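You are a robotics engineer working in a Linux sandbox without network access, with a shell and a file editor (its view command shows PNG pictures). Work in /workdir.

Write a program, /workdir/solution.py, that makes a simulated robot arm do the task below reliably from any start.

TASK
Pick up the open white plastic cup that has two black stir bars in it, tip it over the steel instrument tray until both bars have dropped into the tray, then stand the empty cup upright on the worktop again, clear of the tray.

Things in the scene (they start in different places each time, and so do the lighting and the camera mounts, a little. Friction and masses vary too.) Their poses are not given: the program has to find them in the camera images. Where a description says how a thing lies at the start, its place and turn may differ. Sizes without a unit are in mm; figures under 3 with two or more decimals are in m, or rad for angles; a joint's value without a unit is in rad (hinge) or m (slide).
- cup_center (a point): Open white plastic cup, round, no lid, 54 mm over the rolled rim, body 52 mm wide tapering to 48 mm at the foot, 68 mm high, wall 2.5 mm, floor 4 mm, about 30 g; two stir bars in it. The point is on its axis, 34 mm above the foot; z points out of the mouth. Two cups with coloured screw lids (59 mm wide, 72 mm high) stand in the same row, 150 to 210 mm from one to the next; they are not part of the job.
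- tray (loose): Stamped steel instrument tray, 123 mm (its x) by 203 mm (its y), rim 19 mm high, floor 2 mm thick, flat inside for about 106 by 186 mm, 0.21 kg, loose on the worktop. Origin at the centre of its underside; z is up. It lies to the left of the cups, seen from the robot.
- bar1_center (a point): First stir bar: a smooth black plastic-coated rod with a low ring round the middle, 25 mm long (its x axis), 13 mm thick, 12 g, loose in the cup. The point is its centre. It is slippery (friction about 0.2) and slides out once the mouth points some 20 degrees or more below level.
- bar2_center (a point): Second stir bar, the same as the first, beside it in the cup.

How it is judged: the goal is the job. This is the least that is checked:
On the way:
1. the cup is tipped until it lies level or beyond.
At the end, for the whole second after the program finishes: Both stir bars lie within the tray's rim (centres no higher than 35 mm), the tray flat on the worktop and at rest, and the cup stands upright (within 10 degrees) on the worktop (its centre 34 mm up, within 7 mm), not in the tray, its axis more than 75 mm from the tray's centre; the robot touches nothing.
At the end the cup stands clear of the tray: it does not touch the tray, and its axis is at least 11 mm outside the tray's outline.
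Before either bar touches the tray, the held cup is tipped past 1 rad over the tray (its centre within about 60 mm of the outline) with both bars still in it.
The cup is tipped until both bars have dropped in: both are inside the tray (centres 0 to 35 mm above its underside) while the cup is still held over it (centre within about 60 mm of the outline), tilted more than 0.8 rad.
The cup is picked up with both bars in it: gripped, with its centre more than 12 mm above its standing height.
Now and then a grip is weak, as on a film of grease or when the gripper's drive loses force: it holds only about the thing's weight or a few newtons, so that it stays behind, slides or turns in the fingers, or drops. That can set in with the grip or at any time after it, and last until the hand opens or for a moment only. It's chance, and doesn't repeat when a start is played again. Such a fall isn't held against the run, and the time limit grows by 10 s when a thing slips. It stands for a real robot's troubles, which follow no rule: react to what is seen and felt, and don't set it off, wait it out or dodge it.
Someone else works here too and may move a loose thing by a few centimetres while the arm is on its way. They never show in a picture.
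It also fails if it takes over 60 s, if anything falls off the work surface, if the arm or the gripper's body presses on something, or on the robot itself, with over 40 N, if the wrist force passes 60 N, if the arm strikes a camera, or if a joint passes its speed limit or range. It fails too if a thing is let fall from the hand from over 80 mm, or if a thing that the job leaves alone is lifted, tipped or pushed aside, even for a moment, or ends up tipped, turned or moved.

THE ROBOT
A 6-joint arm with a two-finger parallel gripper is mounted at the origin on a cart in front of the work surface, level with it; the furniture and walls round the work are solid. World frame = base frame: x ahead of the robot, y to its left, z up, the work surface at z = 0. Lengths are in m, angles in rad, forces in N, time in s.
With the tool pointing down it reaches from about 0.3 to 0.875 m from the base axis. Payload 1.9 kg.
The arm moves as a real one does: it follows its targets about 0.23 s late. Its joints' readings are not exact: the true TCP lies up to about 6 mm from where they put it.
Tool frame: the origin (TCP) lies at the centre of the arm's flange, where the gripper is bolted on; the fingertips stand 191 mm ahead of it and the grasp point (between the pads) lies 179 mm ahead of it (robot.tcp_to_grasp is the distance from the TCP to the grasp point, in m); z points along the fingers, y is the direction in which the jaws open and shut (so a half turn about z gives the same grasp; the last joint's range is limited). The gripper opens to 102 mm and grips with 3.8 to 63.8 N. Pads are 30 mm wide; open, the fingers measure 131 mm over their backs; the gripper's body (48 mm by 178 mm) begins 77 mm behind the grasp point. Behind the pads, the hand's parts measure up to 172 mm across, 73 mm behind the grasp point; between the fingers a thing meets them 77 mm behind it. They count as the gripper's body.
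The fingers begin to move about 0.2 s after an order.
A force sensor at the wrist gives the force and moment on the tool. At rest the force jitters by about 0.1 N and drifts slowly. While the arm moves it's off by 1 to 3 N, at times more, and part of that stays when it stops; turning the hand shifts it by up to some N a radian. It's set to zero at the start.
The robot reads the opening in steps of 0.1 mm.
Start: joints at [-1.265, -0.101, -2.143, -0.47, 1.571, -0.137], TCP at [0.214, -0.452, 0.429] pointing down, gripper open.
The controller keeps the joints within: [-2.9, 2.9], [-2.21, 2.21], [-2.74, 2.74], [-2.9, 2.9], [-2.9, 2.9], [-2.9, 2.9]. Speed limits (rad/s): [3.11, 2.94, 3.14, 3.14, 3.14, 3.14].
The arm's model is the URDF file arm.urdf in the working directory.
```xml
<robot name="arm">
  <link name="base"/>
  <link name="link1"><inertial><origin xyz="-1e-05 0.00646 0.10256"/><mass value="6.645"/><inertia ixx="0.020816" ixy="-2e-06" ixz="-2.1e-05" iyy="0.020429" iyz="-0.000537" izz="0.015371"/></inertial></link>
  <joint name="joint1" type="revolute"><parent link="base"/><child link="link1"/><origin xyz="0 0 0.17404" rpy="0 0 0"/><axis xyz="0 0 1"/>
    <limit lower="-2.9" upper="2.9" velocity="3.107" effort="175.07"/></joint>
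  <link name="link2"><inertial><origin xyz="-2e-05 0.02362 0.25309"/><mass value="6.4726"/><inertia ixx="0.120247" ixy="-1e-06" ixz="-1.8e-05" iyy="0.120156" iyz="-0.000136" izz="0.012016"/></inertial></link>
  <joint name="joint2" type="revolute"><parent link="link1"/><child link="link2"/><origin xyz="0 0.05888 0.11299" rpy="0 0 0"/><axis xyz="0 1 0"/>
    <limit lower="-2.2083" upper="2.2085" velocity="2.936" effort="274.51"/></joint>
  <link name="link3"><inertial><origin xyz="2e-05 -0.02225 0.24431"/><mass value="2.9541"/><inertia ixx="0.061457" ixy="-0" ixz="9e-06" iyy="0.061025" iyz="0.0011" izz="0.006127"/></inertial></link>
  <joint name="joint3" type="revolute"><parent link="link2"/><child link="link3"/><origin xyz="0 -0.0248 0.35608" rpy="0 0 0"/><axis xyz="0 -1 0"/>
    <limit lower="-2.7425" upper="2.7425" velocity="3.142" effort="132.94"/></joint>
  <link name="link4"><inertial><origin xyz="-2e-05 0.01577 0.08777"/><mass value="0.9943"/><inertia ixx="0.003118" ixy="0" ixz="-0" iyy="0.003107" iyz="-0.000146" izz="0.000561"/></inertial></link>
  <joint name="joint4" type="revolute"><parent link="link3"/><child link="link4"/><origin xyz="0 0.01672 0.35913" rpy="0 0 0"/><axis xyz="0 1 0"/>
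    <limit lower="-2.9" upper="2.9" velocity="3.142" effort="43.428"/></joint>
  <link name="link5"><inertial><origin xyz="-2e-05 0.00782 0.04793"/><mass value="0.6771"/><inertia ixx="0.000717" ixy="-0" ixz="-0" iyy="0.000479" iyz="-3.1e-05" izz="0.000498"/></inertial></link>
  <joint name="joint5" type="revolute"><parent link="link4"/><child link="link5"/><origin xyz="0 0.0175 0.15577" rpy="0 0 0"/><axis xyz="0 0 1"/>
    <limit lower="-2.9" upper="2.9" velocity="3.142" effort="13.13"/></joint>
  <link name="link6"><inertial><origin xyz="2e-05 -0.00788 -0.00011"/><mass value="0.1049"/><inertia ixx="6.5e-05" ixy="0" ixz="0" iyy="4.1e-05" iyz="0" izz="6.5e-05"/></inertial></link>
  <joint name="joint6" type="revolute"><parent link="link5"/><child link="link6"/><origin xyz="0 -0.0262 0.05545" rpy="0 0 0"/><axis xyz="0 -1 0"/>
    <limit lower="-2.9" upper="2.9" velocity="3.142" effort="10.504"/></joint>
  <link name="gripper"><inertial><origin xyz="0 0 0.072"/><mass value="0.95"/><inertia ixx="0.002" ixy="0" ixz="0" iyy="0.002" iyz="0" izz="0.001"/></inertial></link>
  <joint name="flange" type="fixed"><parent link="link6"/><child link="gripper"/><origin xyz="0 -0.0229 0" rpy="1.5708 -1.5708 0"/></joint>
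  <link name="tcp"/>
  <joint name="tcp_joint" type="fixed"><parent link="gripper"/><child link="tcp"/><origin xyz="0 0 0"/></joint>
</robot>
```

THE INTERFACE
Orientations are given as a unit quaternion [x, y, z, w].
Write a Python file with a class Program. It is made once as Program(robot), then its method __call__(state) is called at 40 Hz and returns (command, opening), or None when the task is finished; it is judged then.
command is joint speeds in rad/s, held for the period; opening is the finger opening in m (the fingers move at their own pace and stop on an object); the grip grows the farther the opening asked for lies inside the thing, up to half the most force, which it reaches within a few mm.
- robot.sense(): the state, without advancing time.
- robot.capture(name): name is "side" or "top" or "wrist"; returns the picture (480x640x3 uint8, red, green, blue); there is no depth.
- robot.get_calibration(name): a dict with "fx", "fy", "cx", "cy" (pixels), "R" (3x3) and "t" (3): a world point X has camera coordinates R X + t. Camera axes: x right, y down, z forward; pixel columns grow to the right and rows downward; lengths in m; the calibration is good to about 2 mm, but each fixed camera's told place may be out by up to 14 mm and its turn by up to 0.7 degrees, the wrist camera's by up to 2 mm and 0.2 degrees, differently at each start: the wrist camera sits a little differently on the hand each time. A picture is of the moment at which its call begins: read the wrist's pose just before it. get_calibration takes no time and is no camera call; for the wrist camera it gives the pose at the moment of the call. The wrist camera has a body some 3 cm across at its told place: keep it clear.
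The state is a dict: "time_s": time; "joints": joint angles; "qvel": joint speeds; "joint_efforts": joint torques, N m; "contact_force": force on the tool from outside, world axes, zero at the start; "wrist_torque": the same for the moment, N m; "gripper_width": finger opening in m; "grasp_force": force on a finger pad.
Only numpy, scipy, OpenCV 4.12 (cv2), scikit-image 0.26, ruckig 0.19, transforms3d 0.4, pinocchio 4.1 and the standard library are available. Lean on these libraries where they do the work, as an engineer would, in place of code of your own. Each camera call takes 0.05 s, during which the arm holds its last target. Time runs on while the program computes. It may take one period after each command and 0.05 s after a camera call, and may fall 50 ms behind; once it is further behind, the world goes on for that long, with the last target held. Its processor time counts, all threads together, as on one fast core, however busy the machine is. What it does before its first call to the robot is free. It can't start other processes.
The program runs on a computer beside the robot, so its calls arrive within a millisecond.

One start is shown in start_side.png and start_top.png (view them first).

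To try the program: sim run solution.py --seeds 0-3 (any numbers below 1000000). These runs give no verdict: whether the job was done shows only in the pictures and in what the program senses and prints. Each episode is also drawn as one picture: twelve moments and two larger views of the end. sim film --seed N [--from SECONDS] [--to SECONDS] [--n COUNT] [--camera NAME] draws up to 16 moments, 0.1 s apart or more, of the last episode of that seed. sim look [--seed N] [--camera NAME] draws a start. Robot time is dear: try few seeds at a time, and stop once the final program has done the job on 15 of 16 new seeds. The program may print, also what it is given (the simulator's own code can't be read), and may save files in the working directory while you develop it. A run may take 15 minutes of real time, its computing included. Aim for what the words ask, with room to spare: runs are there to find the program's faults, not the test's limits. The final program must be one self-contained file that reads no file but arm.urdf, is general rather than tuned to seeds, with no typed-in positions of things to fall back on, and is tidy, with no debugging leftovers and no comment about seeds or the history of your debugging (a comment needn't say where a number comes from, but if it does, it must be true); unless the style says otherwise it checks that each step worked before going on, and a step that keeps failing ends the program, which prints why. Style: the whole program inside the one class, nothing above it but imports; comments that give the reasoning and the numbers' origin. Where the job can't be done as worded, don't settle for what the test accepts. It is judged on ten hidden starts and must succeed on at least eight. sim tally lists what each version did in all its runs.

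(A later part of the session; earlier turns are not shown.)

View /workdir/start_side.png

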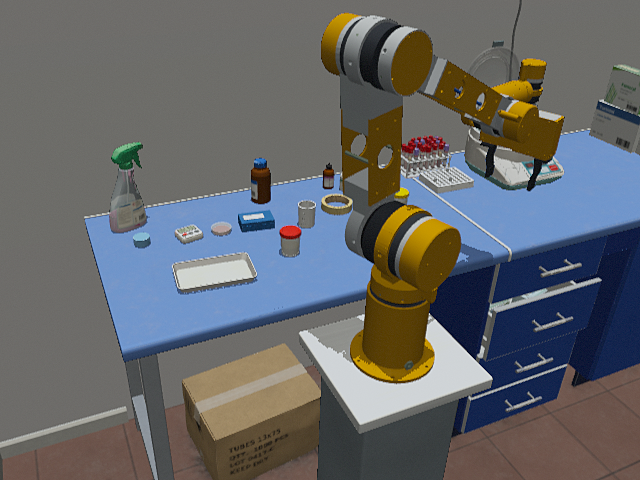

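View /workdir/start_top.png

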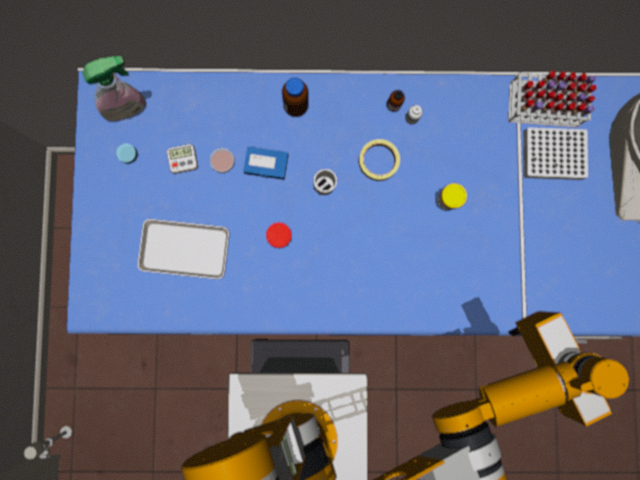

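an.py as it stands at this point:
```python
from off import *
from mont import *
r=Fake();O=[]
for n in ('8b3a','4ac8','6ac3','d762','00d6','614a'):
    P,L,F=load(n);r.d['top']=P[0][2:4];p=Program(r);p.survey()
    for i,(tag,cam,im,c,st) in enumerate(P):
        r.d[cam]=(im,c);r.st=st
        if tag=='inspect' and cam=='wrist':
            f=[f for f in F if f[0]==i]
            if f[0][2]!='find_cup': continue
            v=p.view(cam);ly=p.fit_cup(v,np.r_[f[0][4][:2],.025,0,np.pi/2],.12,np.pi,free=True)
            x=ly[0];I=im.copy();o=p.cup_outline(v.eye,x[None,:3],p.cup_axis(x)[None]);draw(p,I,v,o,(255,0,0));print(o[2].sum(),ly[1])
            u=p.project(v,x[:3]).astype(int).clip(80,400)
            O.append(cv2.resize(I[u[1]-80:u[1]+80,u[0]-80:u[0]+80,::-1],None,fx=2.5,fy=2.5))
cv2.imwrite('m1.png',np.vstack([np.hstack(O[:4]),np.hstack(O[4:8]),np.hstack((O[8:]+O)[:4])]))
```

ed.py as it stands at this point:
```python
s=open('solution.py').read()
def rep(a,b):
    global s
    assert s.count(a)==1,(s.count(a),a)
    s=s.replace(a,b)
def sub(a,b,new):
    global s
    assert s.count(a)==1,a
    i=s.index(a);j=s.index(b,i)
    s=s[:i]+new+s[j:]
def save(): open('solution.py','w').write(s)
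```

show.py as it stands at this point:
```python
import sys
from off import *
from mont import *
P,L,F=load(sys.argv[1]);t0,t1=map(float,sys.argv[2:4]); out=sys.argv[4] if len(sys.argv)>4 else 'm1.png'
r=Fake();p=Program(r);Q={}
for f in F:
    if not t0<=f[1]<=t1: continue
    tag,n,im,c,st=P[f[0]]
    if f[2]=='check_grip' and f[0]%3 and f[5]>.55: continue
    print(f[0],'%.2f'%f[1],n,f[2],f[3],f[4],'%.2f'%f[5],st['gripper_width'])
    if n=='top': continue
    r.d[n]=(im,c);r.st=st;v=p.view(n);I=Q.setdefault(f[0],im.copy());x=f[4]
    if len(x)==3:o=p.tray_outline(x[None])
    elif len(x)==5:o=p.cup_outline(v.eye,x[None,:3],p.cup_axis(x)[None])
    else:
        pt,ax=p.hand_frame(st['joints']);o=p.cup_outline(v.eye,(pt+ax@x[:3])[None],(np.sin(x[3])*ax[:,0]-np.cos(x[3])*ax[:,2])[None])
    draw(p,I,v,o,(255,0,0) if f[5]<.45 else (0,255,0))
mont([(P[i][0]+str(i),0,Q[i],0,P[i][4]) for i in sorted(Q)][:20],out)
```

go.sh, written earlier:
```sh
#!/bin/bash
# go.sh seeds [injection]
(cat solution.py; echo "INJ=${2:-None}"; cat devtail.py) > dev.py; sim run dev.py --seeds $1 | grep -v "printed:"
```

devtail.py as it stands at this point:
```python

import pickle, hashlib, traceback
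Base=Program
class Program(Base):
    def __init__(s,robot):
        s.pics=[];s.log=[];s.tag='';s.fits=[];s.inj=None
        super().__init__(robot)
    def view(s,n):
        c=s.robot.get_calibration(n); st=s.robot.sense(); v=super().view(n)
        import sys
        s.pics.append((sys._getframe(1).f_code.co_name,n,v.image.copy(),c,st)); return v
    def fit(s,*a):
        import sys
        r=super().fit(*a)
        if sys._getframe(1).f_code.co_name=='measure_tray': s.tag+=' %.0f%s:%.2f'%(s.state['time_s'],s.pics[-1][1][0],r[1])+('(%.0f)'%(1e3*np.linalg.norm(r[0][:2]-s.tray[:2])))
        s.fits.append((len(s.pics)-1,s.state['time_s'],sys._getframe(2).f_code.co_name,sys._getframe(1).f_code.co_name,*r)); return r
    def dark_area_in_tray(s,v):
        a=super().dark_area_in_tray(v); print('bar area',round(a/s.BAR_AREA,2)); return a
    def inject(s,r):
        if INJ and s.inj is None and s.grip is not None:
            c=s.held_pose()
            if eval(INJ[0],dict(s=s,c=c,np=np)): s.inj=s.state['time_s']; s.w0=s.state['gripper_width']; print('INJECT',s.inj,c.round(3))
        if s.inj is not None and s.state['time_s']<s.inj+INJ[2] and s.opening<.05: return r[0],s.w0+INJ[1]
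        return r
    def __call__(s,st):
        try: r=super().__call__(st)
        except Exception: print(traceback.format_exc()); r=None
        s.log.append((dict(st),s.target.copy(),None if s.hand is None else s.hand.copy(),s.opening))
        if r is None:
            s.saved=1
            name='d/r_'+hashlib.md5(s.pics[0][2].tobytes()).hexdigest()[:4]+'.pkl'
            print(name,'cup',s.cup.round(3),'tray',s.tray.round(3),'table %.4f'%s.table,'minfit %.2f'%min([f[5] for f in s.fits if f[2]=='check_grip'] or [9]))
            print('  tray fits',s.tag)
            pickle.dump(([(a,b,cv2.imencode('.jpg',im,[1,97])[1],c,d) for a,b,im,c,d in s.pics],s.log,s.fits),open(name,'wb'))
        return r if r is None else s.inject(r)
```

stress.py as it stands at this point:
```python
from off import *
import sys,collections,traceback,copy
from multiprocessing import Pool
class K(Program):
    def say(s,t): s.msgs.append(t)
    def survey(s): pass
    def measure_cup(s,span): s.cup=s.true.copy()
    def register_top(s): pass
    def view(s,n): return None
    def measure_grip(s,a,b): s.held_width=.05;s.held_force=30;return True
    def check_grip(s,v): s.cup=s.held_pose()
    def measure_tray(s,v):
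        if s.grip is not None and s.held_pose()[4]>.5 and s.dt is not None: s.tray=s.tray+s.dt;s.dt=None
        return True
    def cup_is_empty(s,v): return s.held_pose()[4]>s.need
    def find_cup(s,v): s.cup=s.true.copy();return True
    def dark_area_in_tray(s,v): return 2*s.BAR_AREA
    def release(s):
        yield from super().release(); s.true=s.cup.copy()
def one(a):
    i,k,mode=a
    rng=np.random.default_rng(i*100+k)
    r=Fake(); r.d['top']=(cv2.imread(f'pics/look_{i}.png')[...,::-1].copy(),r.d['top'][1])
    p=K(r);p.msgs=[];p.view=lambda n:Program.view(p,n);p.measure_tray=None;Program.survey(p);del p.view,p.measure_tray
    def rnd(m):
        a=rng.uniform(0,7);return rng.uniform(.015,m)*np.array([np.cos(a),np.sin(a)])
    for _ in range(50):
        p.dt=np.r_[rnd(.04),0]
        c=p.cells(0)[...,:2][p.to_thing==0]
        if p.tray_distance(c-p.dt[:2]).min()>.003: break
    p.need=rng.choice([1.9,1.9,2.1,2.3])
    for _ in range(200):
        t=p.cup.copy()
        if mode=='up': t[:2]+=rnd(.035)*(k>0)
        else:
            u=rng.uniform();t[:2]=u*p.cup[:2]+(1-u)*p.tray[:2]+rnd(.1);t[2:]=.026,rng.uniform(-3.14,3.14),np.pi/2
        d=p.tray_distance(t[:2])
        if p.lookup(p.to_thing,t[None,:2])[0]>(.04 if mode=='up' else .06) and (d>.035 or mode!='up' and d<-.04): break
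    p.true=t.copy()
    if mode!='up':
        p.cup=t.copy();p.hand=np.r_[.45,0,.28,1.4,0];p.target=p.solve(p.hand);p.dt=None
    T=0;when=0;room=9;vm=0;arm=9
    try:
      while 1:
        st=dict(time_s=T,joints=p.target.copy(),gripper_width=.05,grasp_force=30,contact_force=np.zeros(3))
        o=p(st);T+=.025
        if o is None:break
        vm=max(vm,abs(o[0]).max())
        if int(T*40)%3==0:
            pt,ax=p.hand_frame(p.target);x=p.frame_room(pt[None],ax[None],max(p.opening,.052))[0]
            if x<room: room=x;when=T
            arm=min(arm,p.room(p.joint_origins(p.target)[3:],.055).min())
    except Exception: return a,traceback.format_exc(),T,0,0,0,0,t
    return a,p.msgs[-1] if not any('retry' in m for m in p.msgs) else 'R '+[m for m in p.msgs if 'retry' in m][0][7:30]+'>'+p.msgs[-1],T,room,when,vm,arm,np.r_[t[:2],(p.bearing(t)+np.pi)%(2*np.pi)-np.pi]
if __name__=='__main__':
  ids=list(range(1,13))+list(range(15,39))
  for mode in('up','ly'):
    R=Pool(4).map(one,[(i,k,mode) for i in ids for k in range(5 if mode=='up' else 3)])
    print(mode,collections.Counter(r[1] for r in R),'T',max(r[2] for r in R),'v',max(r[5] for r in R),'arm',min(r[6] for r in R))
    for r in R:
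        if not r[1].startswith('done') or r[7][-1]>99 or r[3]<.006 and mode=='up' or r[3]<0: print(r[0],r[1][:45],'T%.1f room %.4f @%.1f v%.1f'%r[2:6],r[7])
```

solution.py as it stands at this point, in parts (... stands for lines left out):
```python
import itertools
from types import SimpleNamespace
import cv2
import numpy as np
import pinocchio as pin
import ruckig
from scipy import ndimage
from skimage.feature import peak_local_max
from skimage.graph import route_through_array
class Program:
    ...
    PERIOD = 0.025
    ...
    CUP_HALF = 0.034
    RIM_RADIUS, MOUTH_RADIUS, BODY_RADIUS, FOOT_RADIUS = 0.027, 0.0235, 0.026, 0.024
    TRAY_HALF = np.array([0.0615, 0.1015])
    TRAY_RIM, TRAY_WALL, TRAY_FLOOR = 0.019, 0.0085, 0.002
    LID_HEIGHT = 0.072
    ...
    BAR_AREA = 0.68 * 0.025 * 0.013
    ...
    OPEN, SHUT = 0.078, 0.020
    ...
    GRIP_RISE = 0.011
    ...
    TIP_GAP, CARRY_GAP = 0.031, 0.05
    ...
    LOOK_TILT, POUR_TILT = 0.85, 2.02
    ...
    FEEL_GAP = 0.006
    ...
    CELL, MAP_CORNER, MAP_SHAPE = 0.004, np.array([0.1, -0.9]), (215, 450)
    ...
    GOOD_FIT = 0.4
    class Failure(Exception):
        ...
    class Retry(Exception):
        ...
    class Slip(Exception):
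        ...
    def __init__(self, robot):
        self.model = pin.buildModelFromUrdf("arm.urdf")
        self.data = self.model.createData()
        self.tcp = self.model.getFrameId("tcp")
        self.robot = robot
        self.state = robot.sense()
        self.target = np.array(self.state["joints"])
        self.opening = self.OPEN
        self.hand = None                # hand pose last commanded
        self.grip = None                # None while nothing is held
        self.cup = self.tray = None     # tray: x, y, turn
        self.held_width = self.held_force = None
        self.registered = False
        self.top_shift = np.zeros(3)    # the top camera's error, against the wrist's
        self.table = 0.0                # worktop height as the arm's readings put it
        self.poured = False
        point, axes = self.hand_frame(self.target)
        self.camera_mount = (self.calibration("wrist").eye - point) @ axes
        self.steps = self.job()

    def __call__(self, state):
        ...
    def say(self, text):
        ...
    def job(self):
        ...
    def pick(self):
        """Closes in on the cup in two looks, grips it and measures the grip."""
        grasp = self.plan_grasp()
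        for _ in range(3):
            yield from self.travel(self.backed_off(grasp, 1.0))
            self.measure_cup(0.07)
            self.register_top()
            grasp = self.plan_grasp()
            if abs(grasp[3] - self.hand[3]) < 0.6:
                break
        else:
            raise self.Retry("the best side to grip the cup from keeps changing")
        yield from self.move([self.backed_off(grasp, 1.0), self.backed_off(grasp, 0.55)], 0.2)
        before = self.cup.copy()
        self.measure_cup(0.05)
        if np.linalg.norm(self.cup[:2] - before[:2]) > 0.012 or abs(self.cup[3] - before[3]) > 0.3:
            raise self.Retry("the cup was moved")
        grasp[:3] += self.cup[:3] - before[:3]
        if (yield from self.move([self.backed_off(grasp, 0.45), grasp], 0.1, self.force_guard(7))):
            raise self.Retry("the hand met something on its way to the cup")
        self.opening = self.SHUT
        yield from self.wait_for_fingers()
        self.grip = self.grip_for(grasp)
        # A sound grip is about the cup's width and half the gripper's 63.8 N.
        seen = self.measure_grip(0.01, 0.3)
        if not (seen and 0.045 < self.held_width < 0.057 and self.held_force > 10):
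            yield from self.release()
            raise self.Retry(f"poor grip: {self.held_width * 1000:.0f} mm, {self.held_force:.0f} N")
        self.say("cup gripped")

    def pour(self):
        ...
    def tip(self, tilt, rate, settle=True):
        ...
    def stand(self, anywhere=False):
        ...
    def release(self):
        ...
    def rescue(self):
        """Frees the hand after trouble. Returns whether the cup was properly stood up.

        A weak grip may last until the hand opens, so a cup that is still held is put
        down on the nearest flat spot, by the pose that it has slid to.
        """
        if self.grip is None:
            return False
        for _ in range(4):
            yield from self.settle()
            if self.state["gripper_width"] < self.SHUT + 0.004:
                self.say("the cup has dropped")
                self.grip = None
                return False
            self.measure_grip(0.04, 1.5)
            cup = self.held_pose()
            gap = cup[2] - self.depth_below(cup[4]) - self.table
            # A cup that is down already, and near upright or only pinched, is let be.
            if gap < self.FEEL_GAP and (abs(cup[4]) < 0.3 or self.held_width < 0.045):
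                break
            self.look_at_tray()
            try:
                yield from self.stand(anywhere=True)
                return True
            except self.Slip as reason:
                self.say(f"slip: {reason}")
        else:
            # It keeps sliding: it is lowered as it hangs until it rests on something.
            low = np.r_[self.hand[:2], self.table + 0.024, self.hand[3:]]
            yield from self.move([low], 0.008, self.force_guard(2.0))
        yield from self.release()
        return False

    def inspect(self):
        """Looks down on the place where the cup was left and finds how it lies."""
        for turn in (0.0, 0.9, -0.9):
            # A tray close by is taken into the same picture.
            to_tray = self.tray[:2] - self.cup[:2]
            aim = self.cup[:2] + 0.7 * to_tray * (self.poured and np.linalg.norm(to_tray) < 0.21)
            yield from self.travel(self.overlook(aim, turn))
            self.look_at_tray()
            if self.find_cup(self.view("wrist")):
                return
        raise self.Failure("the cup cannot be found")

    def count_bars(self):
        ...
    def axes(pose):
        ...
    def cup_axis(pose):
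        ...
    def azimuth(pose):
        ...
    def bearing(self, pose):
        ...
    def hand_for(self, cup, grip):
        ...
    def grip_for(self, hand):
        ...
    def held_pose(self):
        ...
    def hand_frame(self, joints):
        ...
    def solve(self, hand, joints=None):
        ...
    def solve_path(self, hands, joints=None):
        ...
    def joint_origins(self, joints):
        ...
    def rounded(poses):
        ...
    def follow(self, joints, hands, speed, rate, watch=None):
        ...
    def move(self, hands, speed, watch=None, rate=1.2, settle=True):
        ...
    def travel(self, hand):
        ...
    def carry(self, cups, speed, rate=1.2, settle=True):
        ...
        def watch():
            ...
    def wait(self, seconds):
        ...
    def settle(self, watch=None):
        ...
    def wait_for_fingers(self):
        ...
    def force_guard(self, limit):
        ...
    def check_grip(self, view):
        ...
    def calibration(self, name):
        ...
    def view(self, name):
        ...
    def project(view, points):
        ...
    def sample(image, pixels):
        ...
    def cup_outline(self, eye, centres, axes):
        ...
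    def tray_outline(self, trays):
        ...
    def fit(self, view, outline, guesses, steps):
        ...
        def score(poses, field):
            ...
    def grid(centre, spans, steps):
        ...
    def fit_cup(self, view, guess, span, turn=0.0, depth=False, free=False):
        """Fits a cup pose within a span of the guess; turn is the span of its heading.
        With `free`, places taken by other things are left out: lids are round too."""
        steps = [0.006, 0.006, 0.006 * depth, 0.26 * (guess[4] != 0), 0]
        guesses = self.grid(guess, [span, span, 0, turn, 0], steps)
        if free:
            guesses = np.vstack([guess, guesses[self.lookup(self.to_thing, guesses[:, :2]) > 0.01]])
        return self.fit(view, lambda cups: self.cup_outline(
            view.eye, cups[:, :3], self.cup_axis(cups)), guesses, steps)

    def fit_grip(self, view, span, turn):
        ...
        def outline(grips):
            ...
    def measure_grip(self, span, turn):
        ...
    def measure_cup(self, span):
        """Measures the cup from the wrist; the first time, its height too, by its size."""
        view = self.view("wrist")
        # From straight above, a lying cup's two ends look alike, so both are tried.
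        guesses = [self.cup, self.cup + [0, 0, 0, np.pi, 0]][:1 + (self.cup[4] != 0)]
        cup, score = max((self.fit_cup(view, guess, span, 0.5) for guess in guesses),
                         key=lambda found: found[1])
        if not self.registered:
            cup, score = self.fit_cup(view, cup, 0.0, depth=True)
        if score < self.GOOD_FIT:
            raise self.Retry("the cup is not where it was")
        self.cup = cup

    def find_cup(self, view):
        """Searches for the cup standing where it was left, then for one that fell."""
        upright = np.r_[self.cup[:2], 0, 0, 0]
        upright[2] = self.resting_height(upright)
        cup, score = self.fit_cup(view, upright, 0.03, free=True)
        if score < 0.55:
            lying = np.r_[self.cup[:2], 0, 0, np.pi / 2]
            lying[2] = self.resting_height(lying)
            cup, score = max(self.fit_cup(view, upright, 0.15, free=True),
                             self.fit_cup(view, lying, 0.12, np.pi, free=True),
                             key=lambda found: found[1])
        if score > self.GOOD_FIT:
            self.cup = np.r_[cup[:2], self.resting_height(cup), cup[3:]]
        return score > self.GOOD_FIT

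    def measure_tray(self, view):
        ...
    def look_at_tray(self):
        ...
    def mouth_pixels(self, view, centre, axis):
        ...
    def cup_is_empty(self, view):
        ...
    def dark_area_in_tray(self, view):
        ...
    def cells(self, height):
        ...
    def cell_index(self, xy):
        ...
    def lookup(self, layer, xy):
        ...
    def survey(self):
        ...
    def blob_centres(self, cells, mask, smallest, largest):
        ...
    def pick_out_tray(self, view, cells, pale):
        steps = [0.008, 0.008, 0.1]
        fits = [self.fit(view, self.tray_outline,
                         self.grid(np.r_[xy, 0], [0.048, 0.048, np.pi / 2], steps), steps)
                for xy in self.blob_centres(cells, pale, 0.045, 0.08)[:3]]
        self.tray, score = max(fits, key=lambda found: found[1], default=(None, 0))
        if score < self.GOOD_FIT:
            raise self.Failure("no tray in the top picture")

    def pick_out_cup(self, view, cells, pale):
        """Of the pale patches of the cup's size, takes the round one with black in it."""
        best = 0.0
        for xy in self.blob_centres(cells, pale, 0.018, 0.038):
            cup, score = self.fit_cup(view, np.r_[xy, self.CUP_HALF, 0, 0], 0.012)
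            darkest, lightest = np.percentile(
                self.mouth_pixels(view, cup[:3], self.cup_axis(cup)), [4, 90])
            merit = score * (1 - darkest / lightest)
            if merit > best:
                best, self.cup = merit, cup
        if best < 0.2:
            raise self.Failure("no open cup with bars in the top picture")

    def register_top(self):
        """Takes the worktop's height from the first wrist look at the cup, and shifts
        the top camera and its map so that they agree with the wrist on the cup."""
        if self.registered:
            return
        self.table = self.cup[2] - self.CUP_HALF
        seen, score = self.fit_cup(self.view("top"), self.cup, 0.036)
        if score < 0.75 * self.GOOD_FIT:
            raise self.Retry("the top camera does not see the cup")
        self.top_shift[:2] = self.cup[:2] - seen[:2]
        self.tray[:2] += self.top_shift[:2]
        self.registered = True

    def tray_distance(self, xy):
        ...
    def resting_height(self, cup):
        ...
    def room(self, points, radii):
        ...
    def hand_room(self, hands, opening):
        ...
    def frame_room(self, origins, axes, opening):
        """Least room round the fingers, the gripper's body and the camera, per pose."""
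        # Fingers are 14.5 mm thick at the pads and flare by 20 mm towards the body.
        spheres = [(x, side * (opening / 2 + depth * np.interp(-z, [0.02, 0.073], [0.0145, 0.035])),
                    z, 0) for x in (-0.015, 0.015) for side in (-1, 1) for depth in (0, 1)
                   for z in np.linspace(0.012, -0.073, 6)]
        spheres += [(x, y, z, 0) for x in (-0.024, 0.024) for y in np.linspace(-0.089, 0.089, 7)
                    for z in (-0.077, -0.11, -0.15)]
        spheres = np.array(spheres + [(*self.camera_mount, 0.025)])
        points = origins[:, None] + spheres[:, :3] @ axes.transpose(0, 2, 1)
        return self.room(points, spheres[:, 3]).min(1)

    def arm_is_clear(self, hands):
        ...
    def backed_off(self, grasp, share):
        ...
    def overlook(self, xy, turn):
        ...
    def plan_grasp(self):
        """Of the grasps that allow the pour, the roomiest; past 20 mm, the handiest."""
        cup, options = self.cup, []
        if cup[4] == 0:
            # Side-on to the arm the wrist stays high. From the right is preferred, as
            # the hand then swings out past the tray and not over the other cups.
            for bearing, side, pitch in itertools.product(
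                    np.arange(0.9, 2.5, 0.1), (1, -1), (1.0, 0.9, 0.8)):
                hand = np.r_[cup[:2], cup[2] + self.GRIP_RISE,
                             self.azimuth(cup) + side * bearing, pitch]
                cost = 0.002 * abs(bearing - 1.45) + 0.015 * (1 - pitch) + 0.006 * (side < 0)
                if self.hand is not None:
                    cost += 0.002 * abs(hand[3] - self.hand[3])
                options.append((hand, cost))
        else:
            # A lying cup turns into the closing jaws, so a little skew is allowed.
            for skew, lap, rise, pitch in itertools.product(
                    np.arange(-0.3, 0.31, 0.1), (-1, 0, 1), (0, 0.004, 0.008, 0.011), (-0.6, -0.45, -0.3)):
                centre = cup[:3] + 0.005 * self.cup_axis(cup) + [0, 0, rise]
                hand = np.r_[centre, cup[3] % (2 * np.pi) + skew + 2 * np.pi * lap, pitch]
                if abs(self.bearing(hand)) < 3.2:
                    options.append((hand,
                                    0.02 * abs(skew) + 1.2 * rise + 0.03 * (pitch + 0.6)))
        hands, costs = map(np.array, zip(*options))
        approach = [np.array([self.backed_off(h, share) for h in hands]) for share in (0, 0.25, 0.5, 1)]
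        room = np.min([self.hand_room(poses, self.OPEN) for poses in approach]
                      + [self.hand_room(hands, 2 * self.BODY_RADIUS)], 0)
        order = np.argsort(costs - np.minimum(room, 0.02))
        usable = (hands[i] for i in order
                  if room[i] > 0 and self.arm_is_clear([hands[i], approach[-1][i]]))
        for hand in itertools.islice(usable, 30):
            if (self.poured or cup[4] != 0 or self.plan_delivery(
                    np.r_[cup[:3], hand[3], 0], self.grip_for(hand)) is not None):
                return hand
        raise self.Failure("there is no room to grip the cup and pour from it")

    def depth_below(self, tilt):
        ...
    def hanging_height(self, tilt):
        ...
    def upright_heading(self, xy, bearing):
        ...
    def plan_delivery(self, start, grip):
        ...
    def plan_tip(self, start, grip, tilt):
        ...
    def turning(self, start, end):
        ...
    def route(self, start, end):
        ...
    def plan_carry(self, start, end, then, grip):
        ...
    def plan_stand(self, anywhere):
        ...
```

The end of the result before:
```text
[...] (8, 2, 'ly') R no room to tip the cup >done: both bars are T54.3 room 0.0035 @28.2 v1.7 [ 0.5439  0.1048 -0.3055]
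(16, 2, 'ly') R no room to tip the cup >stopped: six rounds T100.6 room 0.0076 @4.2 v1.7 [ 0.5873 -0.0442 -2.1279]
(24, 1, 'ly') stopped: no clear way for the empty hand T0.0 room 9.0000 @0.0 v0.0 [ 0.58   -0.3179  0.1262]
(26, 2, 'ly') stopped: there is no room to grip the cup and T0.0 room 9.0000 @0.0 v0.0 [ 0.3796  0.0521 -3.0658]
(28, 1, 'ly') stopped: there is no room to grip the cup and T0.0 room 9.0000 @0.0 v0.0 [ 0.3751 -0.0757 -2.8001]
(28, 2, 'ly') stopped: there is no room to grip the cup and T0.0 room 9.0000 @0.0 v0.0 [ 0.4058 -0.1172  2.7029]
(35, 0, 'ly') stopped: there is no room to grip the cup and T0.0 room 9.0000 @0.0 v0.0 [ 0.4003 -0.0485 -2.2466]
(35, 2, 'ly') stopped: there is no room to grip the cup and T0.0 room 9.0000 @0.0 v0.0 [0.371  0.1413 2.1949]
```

```bash
cd /workdir; cat > an.py <<'E'
import stress,numpy as np
from solution import Program
old=Program.plan_tip
def pt(s,start,grip,tilt):
    r=old(s,start,grip,tilt)
    if r is None and s.grip is not None: print('   fail tilt',round(tilt,2),'start',start.round(2),'b %.2f'%s.bearing(start),'lean',grip[3],'tray',s.tray.round(2))
    return r
Program.plan_tip=pt
for a in [(5,2),(8,2),(15,0),(15,1),(15,3),(16,2),(21,3),(31,2),(32,1),(33,0)]: print(a);stress.one((*a,'up'))
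E
OMP_NUM_THREADS=1 python an.py | uniq -w 18
```

```text
(5, 2)
   fail tilt 2.38 start [0.52 0.29 0.1  1.56 2.2 ] b 1.04 lean 0.8 tray [0.52 0.34 0.01]
(8, 2)
   fail tilt 2.38 start [0.5  0.24 0.07 0.87 2.2 ] b 0.42 lean 1.0 tray [ 0.53  0.27 -0.75]
(15, 0)
   fail tilt 2.38 start [0.59 0.31 0.1  2.05 2.2 ] b 1.57 lean 0.8 tray [ 0.57  0.35 -0.14]
(15, 1)
   fail tilt 2.38 start [0.59 0.34 0.1  2.05 2.2 ] b 1.53 lean 0.8 tray [ 0.57  0.38 -0.14]
(15, 3)
   fail tilt 2.38 start [ 0.55  0.42  0.08 -1.45  2.2 ] b -2.10 lean 1.0 tray [ 0.56  0.37 -0.14]
(16, 2)
   fail tilt 2.38 start [ 0.56  0.4   0.1  -1.54  2.2 ] b -2.16 lean 0.9 tray [ 0.56  0.35 -0.11]
(21, 3)
   fail tilt 2.38 start [0.47 0.33 0.07 1.06 2.2 ] b 0.45 lean 1.0 tray [ 0.49  0.37 -0.32]
(31, 2)
   fail tilt 2.2 start [0.54 0.36 0.07 1.28 2.02] b 0.69 lean 1.0 tray [ 0.55  0.41 -0.18]
(32, 1)
   fail tilt 2.38 start [0.45 0.29 0.07 0.81 2.2 ] b 0.23 lean 1.0 tray [ 0.48  0.33 -0.52]
(33, 0)
   fail tilt 2.38 start [0.44 0.16 0.1  1.7  2.2 ] b 1.35 lean 0.8 tray [0.44 0.2  0.09]
```

```bash
cd /workdir; python - <<'E'
from ed import *
rep('''        if score < 0.75 * self.GOOD_FIT:
            raise self.Retry("the top camera does not see the cup")
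''','''        if score < self.GOOD_FIT:
            seen = self.surveyed_cup    # the hand hides it now
''')
rep('''            raise self.Failure("no open cup with bars in the top picture")
''','''            raise self.Failure("no open cup with bars in the top picture")
        self.surveyed_cup = self.cup.copy()
''')
rep('''        for turn in (0.0, 0.9, -0.9):
''','''        for turn, span in ((0.0, 0.12), (1.2, 0.2), (-1.2, 0.2)):
''')
rep('if self.find_cup(self.view("wrist")):','if self.find_cup(self.view("wrist"), span):')
rep("def find_cup(self, view):","def find_cup(self, view, span):")
rep("upright, 0.15, free","upright, span, free");rep("lying, 0.12, np.pi","lying, span, np.pi")
sub("        self.hand = None   ","        self.poured = False",'''        self.hand = None                # hand pose last commanded
        self.grip = None                # None while nothing is held
        self.held_width = self.held_force = None
        self.cup = self.surveyed_cup = None
        self.tray = None                # x, y, turn
        self.to_thing = self.to_tall = self.to_edge = None    # the map, as distances
        self.top_shift = np.zeros(3)    # the top camera's error, against the wrist's
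        self.table = 0.0                # worktop height as the arm's readings put it
        self.registered = False         # whether those two have been measured
''')
save()
s=open('devtail.py').read()
s=s.replace("""        if s.inj is not None and s.state""","""        if s.inj is not None and s.opening>.05: s.inj=-99
        if s.inj is not None and s.state""")
s=s.replace("""        try: r=super()""","""        if INJ and s.inj and s.inj>0 and st['gripper_width']>.03: st=dict(st,grasp_force=31.)
        try: r=super()""")
open('devtail.py','w').write(s)
E
sed -i 's/def find_cup(s,v)/def find_cup(s,v,sp)/' stress.py
./go.sh 20 "('True',.004,9)"; ./go.sh 21 "('c[4]>.6',.0002,20)";  ./go.sh 22 "('c[4]>1.95',.005,.25)"; ./go.sh 23 "('s.poured and c[4]<.05',.005,.25)"
```

```text
seed 20: ran (38.08 s, 0.88 s of it while the program computed)
  peaks (forces smoothed over 0.04 s; joint_speed as a share of its limit): {'wrist_N': 23.8, 'joint_speed': 0.54}; upsets: ['tray was moved 26 mm at 18.7 s']
      5.8 s  cup gripped
    INJECT 5.8333 [ 0.472 -0.075  0.034  1.54  -0.009]
      6.6 s  slip: the cup is 13 mm and 0.21 rad out of place (fit 0.33)
      7.5 s  slip: the cup is 17 mm and 0.30 rad out of place (fit 0.19)
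      8.1 s  slip: the cup is 17 mm and 0.30 rad out of place (fit 0.21)
      8.6 s  slip: the cup is 17 mm and 0.32 rad out of place (fit 0.20)
      9.2 s  slip: the cup is 3 mm and 0.08 rad out of place (fit 0.13)
     17.4 s  cup gripped
     25.4 s  cup emptied
    bar area 2.24
     36.5 s  done: both bars are in the tray and the cup stands clear of it
    d/r_61fc.pkl cup [0.354 0.058 0.034 0.    0.   ] tray [ 0.357  0.235 -0.132] table 0.0004 minfit 0.13
      tray fits  6t:0.63(3) 7w:0.64(8) 8w:0.63(1) 8w:0.60(0) 9w:0.61(1) 13w:0.09(99) 13t:0.64(3) 17t:0.66(5) 21w:0.55(23) 28w:0.50(0) 37w:0.73(2)
seed 20 drawn, picture: /workdir/pics/film_26_20.png
1 run
seed 21: ran (29.57 s, 0.42 s of it while the program computed)
  peaks (forces smoothed over 0.04 s; joint_speed as a share of its limit): {'wrist_N': 13.99, 'joint_speed': 0.54}
      5.4 s  cup gripped
    INJECT 10.6583 [0.471 0.236 0.078 1.285 0.615]
     16.5 s  cup emptied
    bar area 1.97
     28.0 s  done: both bars are in the tray and the cup stands clear of it
    d/r_d4c1.pkl cup [0.373 0.309 0.033 0.    0.   ] tray [ 0.504  0.273 -0.482] table -0.0007 minfit 0.59
      tray fits  5t:0.83(0) 12w:0.65(4) 19w:0.61(0) 28w:0.85(2)
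seed 21 drawn, picture: /workdir/pics/film_27_21.png
1 run
seed 22: stopped at 19.59 s: the force at the wrist passed 60 N (19.59 s, 0.61 s of it while the program computed)
  peaks (forces smoothed over 0.04 s; joint_speed as a share of its limit): {'wrist_N': 60.75, 'joint_speed': 0.54}
      5.5 s  cup gripped
    INJECT 12.6333 [0.475 0.163 0.068 1.2   1.952]
     13.1 s  slip: the cup is 17 mm and 0.35 rad out of place (fit 0.25)
     13.4 s  the cup has dropped
seed 22 drawn, picture: /workdir/pics/film_28_22.png
1 run
seed 23: ran (36.78 s, 0.23 s of it while the program computed)
  peaks (forces smoothed over 0.04 s; joint_speed as a share of its limit): {'wrist_N': 24.54, 'joint_speed': 0.54}; upsets: ['tray was moved 27 mm at 7.7 s']
      5.4 s  cup gripped
     14.9 s  cup emptied
    INJECT 19.3917 [0.422 0.229 0.083 2.005 0.037]
     19.7 s  slip: the cup is 17 mm and 0.30 rad out of place (fit 0.26)
     20.6 s  the cup has dropped
     27.0 s  cup gripped
    bar area 2.04
     35.2 s  done: both bars are in the tray and the cup stands clear of it
    d/r_4042.pkl cup [0.424 0.101 0.033 0.    0.   ] tray [ 0.439  0.278 -0.112] table -0.0011 minfit 0.26
      tray fits  5t:0.76(3) 11w:0.59(26) 17w:0.58(1) 22w:0.82(1) 35w:0.77(1)
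seed 23 drawn, picture: /workdir/pics/film_29_23.png
1 run
```

```bash
cd /workdir; sim film --seed 22 --from 13 --to 19.6 --n 16 --camera wrist; python show.py 61fc 5.7 14 m1.png; ls pics | grep part
```

View /workdir/m1.png

View /workdir/pics/part_3_22.png

```text
picture: /workdir/pics/part_3_22.png
4 5.83 wrist measure_grip fit_grip [-0.0093 -0.0004  0.0072  0.991 ] 0.62 0.049617
5 5.83 top pour measure_tray [ 0.3749  0.2236 -0.163 ] 0.63 0.049617
6 6.11 wrist check_grip fit_grip [-0.0093 -0.0004  0.0072  0.991 ] 0.62 0.049617
7 6.36 wrist check_grip fit_grip [-0.0106 -0.0004  0.0035  0.991 ] 0.43 0.053613
8 6.61 wrist check_grip fit_grip [-0.0177 -0.0004  0.0103  0.7765] 0.33 0.053613
9 7.13 wrist measure_grip fit_grip [-0.0186 -0.0034  0.0087  0.682 ] 0.29 0.053613
10 7.13 wrist look_at_tray measure_tray [ 0.3764  0.2156 -0.126 ] 0.64 0.053613
11 7.47 wrist check_grip fit_grip [-0.018  -0.0004  0.0065  0.691 ] 0.19 0.053613
12 7.69 wrist measure_grip fit_grip [-0.0337 -0.0029  0.0422  2.2285] 0.34 0.053613
13 7.69 wrist look_at_tray measure_tray [ 0.3769  0.2161 -0.132 ] 0.63 0.053613
14 8.06 wrist check_grip fit_grip [-0.0176 -0.0004  0.0074  0.691 ] 0.21 0.053613
15 8.26 wrist measure_grip fit_grip [-0.0311 -0.0026  0.0387  2.2375] 0.37 0.053613
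16 8.26 wrist look_at_tray measure_tray [ 0.3769  0.2161 -0.144 ] 0.60 0.053613
17 8.60 wrist check_grip fit_grip [-0.0161 -0.0004  0.0053  0.673 ] 0.20 0.053613
18 8.80 wrist measure_grip fit_grip [-0.0043 -0.0029 -0.0106  0.682 ] 0.30 0.053613
19 8.80 wrist look_at_tray measure_tray [ 0.3769  0.217  -0.144 ] 0.61 0.053613
20 9.16 wrist check_grip fit_grip [-0.0115 -0.0004  0.0141  1.075 ] 0.13 0.053613
21 12.76 wrist look_at_tray measure_tray [0.3124 0.1421 0.012 ] 0.09 0.078033
22 12.76 top look_at_tray measure_tray [ 0.3743  0.2185 -0.119 ] 0.64 0.078033
23 12.76 wrist find_cup fit_cup [ 0.4699 -0.0839  0.0344  0.      0.    ] 0.85 0.078033
part_0_4.png
part_1_4.png
part_2_18.png
part_3_22.png
```

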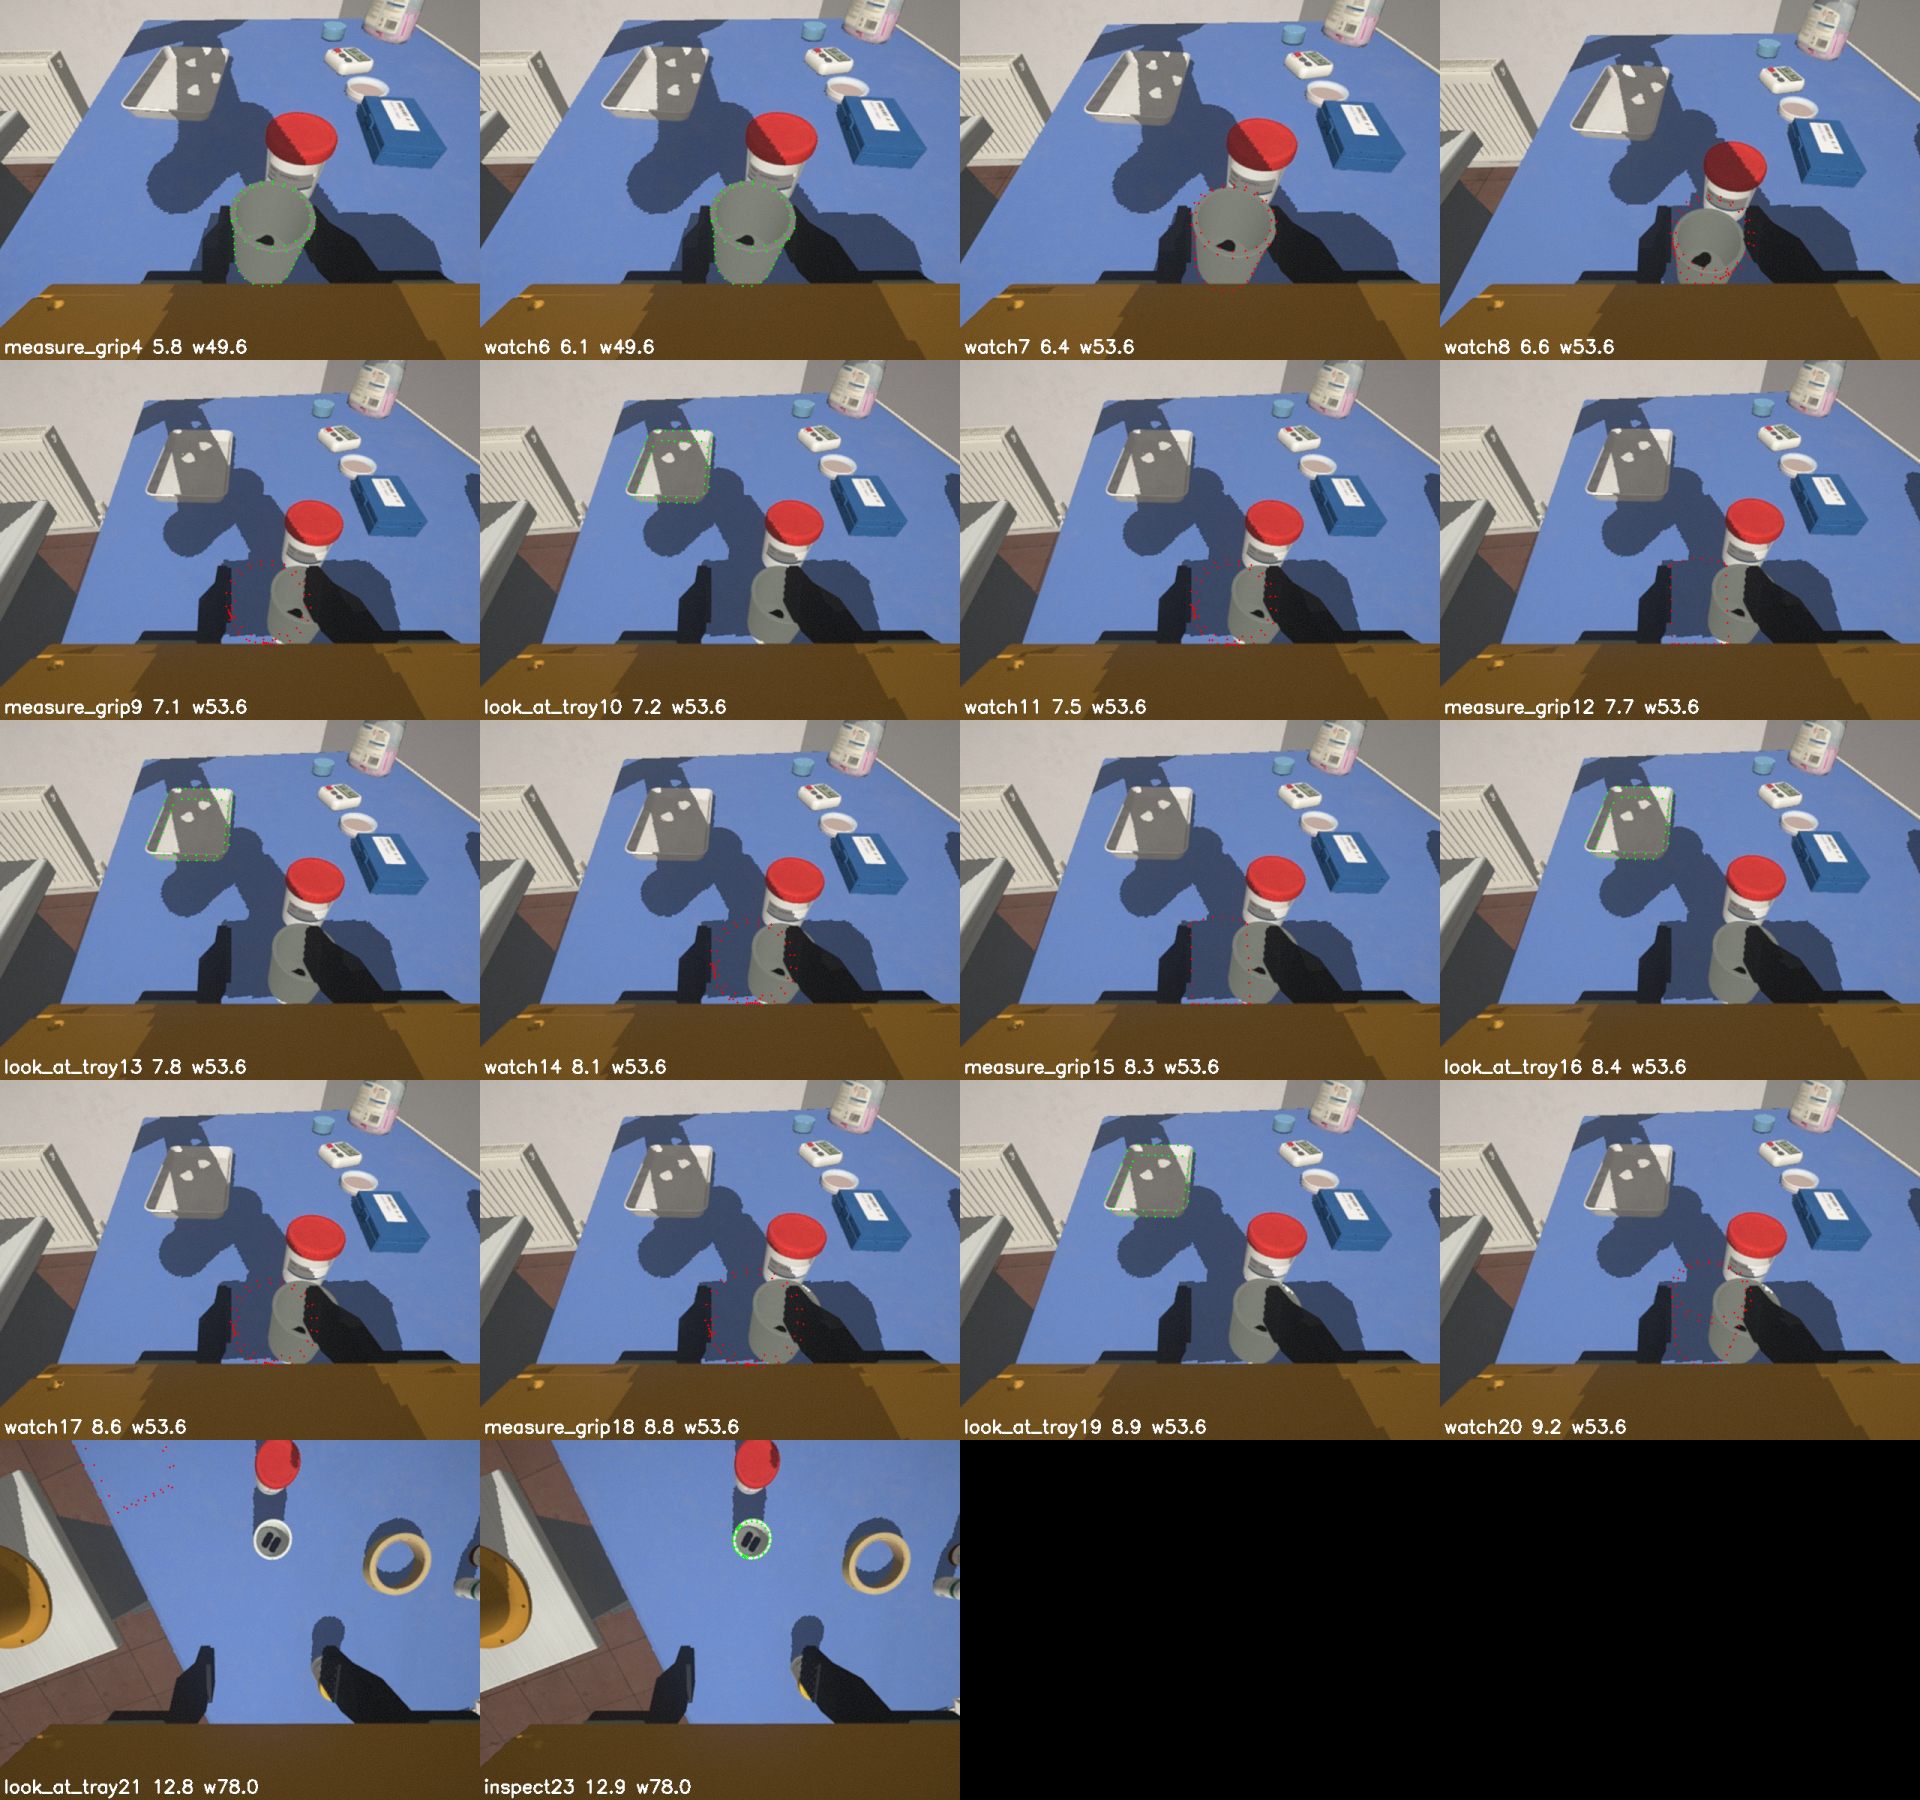

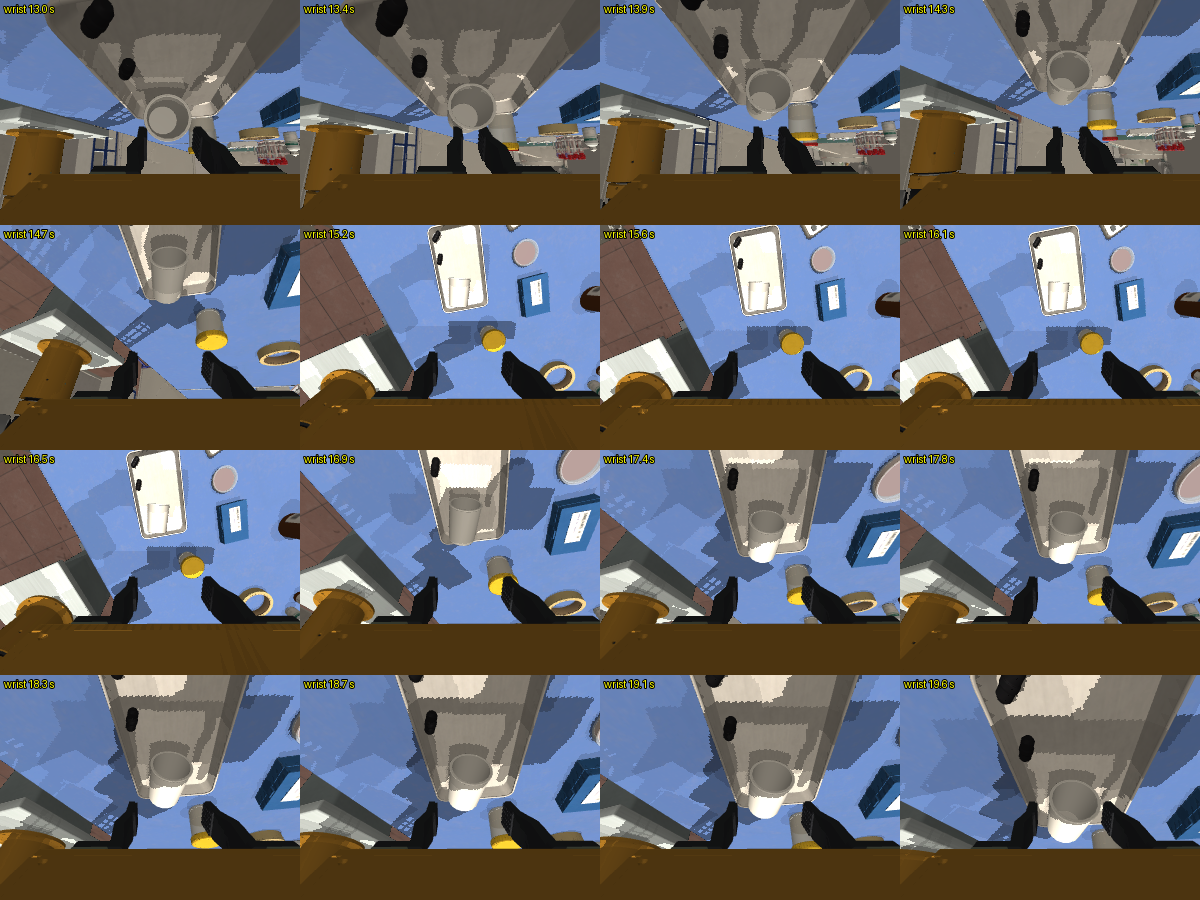

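```bash
cd /workdir; python - <<'E'
from ed import *
rep('''        if (yield from self.move([self.backed_off(grasp, 0.45), grasp], 0.1, self.force_guard(7))):
            raise self.Retry("the hand met something on its way to the cup")
''','''        # Beside a lying cup the fingertips go down to the level of the tray's rim, so
        # they creep the last 15 mm.
        lying = self.cup[4] != 0
        met = yield from self.move([self.backed_off(grasp, 0.45), self.backed_off(grasp, 0.16 * lying)],
                                   0.1, self.force_guard(7))
        if met or (lying and (yield from self.move([grasp], 0.007, self.force_guard(2.5)))):
            raise self.Retry("the hand met something on its way to the cup")
''')
rep('''            self.measure_grip(0.04, 1.5)
''','''            if not self.measure_grip(0.04, 1.5) and self.held_force < 2:
                break    # neither seen nor felt
''')
rep("0.26 * (guess[4] != 0), 0]","0.26 * lying, 0.15 * lying * depth]")
rep('''        steps = [0.006, 0.006, 0.006 * depth''','''        lying = guess[4] != 0
        steps = [0.006, 0.006, 0.006 * depth''')
rep('''        With `free`, places''','''        With `depth`, its height is fitted too, and the tilt of a lying cup.
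        With `free`, places''')
rep('''"""Measures the cup from the wrist; the first time, its height too, by its size."""''',
    '''"""Measures the cup from the wrist. Its size gives its height, which is wanted at
        the first look, and for a lying cup, which may be propped on the tray's wall."""''')
rep('''        if not self.registered:
            cup, score''','''        if not self.registered or cup[4] != 0:
            cup, score''')
sub("            # A lying cup turns into","        hands, costs = map",'''            # A lying cup turns into the closing jaws, so a little skew is allowed; a
            # higher grip keeps the fingertips over the tray's rim.
            for skew, lap, rise, lean in itertools.product(
                    np.arange(-0.3, 0.31, 0.1), (-1, 0), np.arange(0, 0.015, 0.0035),
                    (0.97, 1.12, 1.27)):
                centre = cup[:3] + 0.005 * self.cup_axis(cup) + [0, 0, rise]
                heading = cup[3] % (2 * np.pi) + skew + 2 * np.pi * lap
                cost = 0.02 * abs(skew) + 0.7 * rise + 0.03 * lean
                options.append((np.r_[centre, heading, lean - cup[4]], cost))
''')
rep("if room[i] > 0 and self.arm_is_clear([hands[i], approach","if room[i] > 0.003 and self.arm_is_clear([hands[i], approach")
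rep('''        spheres += [(x, y, z, 0) for x in (-0.024''','''        # Their tips are dotted closely, lest the tray's thin wall pass between the dots.
        spheres += [(x, side * (opening / 2 + y), 0.012, 0) for side in (-1, 1)
                    for x in np.linspace(-0.015, 0.015, 5) for y in (0, 0.007, 0.0145)]
        spheres += [(x, y, z, 0) for x in (-0.024''')
rep("        grasp[:3] += self.cup[:3] - before[:3]\n","        grasp[:2] += self.cup[:2] - before[:2]\n")
save()
E
OMP_NUM_THREADS=1 python stress.py | grep -v "no room to tip the cup >[ds].*T[0-9]*\.[0-9] room"; ./go.sh 22 "('c[4]>1.95',.005,.25)"; ./go.sh 24 "('c[4]>1.1',.005,.25)"
```

```text
up Counter({'done: both bars are in the tray and the cup stands clear of it': 169, 'R no room to tip the cup >done: both bars are in the tray and the cup stands clear of it': 6, 'R no room to tip the cup >stopped: six rounds did not finish the job': 5}) T 111.77500000000829 v 1.6999822163166878 arm 0.007002372482123924
(22, 0, 'up') done: both bars are in the tray and the cup s T23.9 room 0.0058 @11.9 v1.7 [ 0.6071 -0.0048  0.0079]
(30, 2, 'up') done: both bars are in the tray and the cup s T24.4 room 0.0058 @12.9 v1.7 [ 0.5375  0.0033 -0.0062]
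ly Counter({'done: both bars are in the tray and the cup stands clear of it': 99, 'stopped: there is no room to grip the cup and pour from it': 5, 'R no room to tip the cup >done: both bars are in the tray and the cup stands clear of it': 1, 'R no room to tip the cup >stopped: six rounds did not finish the job': 1, 'stopped: no clear way for the empty hand': 1, "stopped: a move leaves the arm's range": 1}) T 103.07500000000631 v 1.6999868734301948 arm -0.006084662382062032
(24, 1, 'ly') stopped: no clear way for the empty hand T0.0 room 9.0000 @0.0 v0.0 [ 0.58   -0.3179  0.1262]
(25, 1, 'ly') stopped: a move leaves the arm's range T2.6 room 0.0377 @2.6 v1.7 [ 0.4206  0.087  -2.3671]
(26, 2, 'ly') stopped: there is no room to grip the cup and T0.0 room 9.0000 @0.0 v0.0 [ 0.3796  0.0521 -3.0658]
(28, 1, 'ly') stopped: there is no room to grip the cup and T0.0 room 9.0000 @0.0 v0.0 [ 0.3751 -0.0757 -2.8001]
(28, 2, 'ly') stopped: there is no room to grip the cup and T0.0 room 9.0000 @0.0 v0.0 [ 0.4058 -0.1172  2.7029]
(35, 0, 'ly') stopped: there is no room to grip the cup and T0.0 room 9.0000 @0.0 v0.0 [ 0.4003 -0.0485 -2.2466]
(35, 2, 'ly') stopped: there is no room to grip the cup and T0.0 room 9.0000 @0.0 v0.0 [0.371  0.1413 2.1949]
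seed 22: ran (53.9 s, 1.0 s of it while the program computed)
  peaks (forces smoothed over 0.04 s; joint_speed as a share of its limit): {'wrist_N': 28.75, 'joint_speed': 0.54}
      5.5 s  cup gripped
    INJECT 12.675 [0.475 0.163 0.068 1.2   1.952]
     13.1 s  slip: the cup is 14 mm and 0.29 rad out of place (fit 0.19)
     13.5 s  the cup has dropped
     23.1 s  cup gripped
     34.8 s  cup gripped
     41.6 s  cup emptied
    bar area 2.05
     52.3 s  done: both bars are in the tray and the cup stands clear of it
    d/r_0f7e.pkl cup [0.359 0.202 0.033 0.    0.   ] tray [ 0.493  0.209 -0.218] table -0.0011 minfit 0.19
      tray fits  6t:0.84(0) 9w:0.64(2) 16w:0.82(0) 35t:0.72(3) 38w:0.59(3) 44w:0.62(0) 52w:0.85(0)
seed 22 drawn, picture: /workdir/pics/film_30_22.png
1 run
seed 24: ran (18.17 s, 0.9 s of it while the program computed)
  peaks (forces smoothed over 0.04 s; joint_speed as a share of its limit): {'wrist_N': 24.39, 'joint_speed': 0.54}; upsets: ['tray was moved 35 mm at 7.0 s']
      5.9 s  cup gripped
    INJECT 10.3833 [0.365 0.123 0.07  1.322 1.128]
     10.8 s  slip: the cup is 10 mm and 0.14 rad out of place (fit 0.24)
     11.6 s  the cup has dropped
     16.7 s  stopped: there is no room to grip the cup and pour from it
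    d/r_30ea.pkl cup [0.361 0.138 0.022 1.201 1.533] tray [ 0.358  0.162 -0.343] table -0.0001 minfit 0.24
      tray fits  6t:0.83(0) 10w:0.66(32) 14w:0.86(4)
seed 24 drawn, picture: /workdir/pics/film_31_24.png
1 run
```

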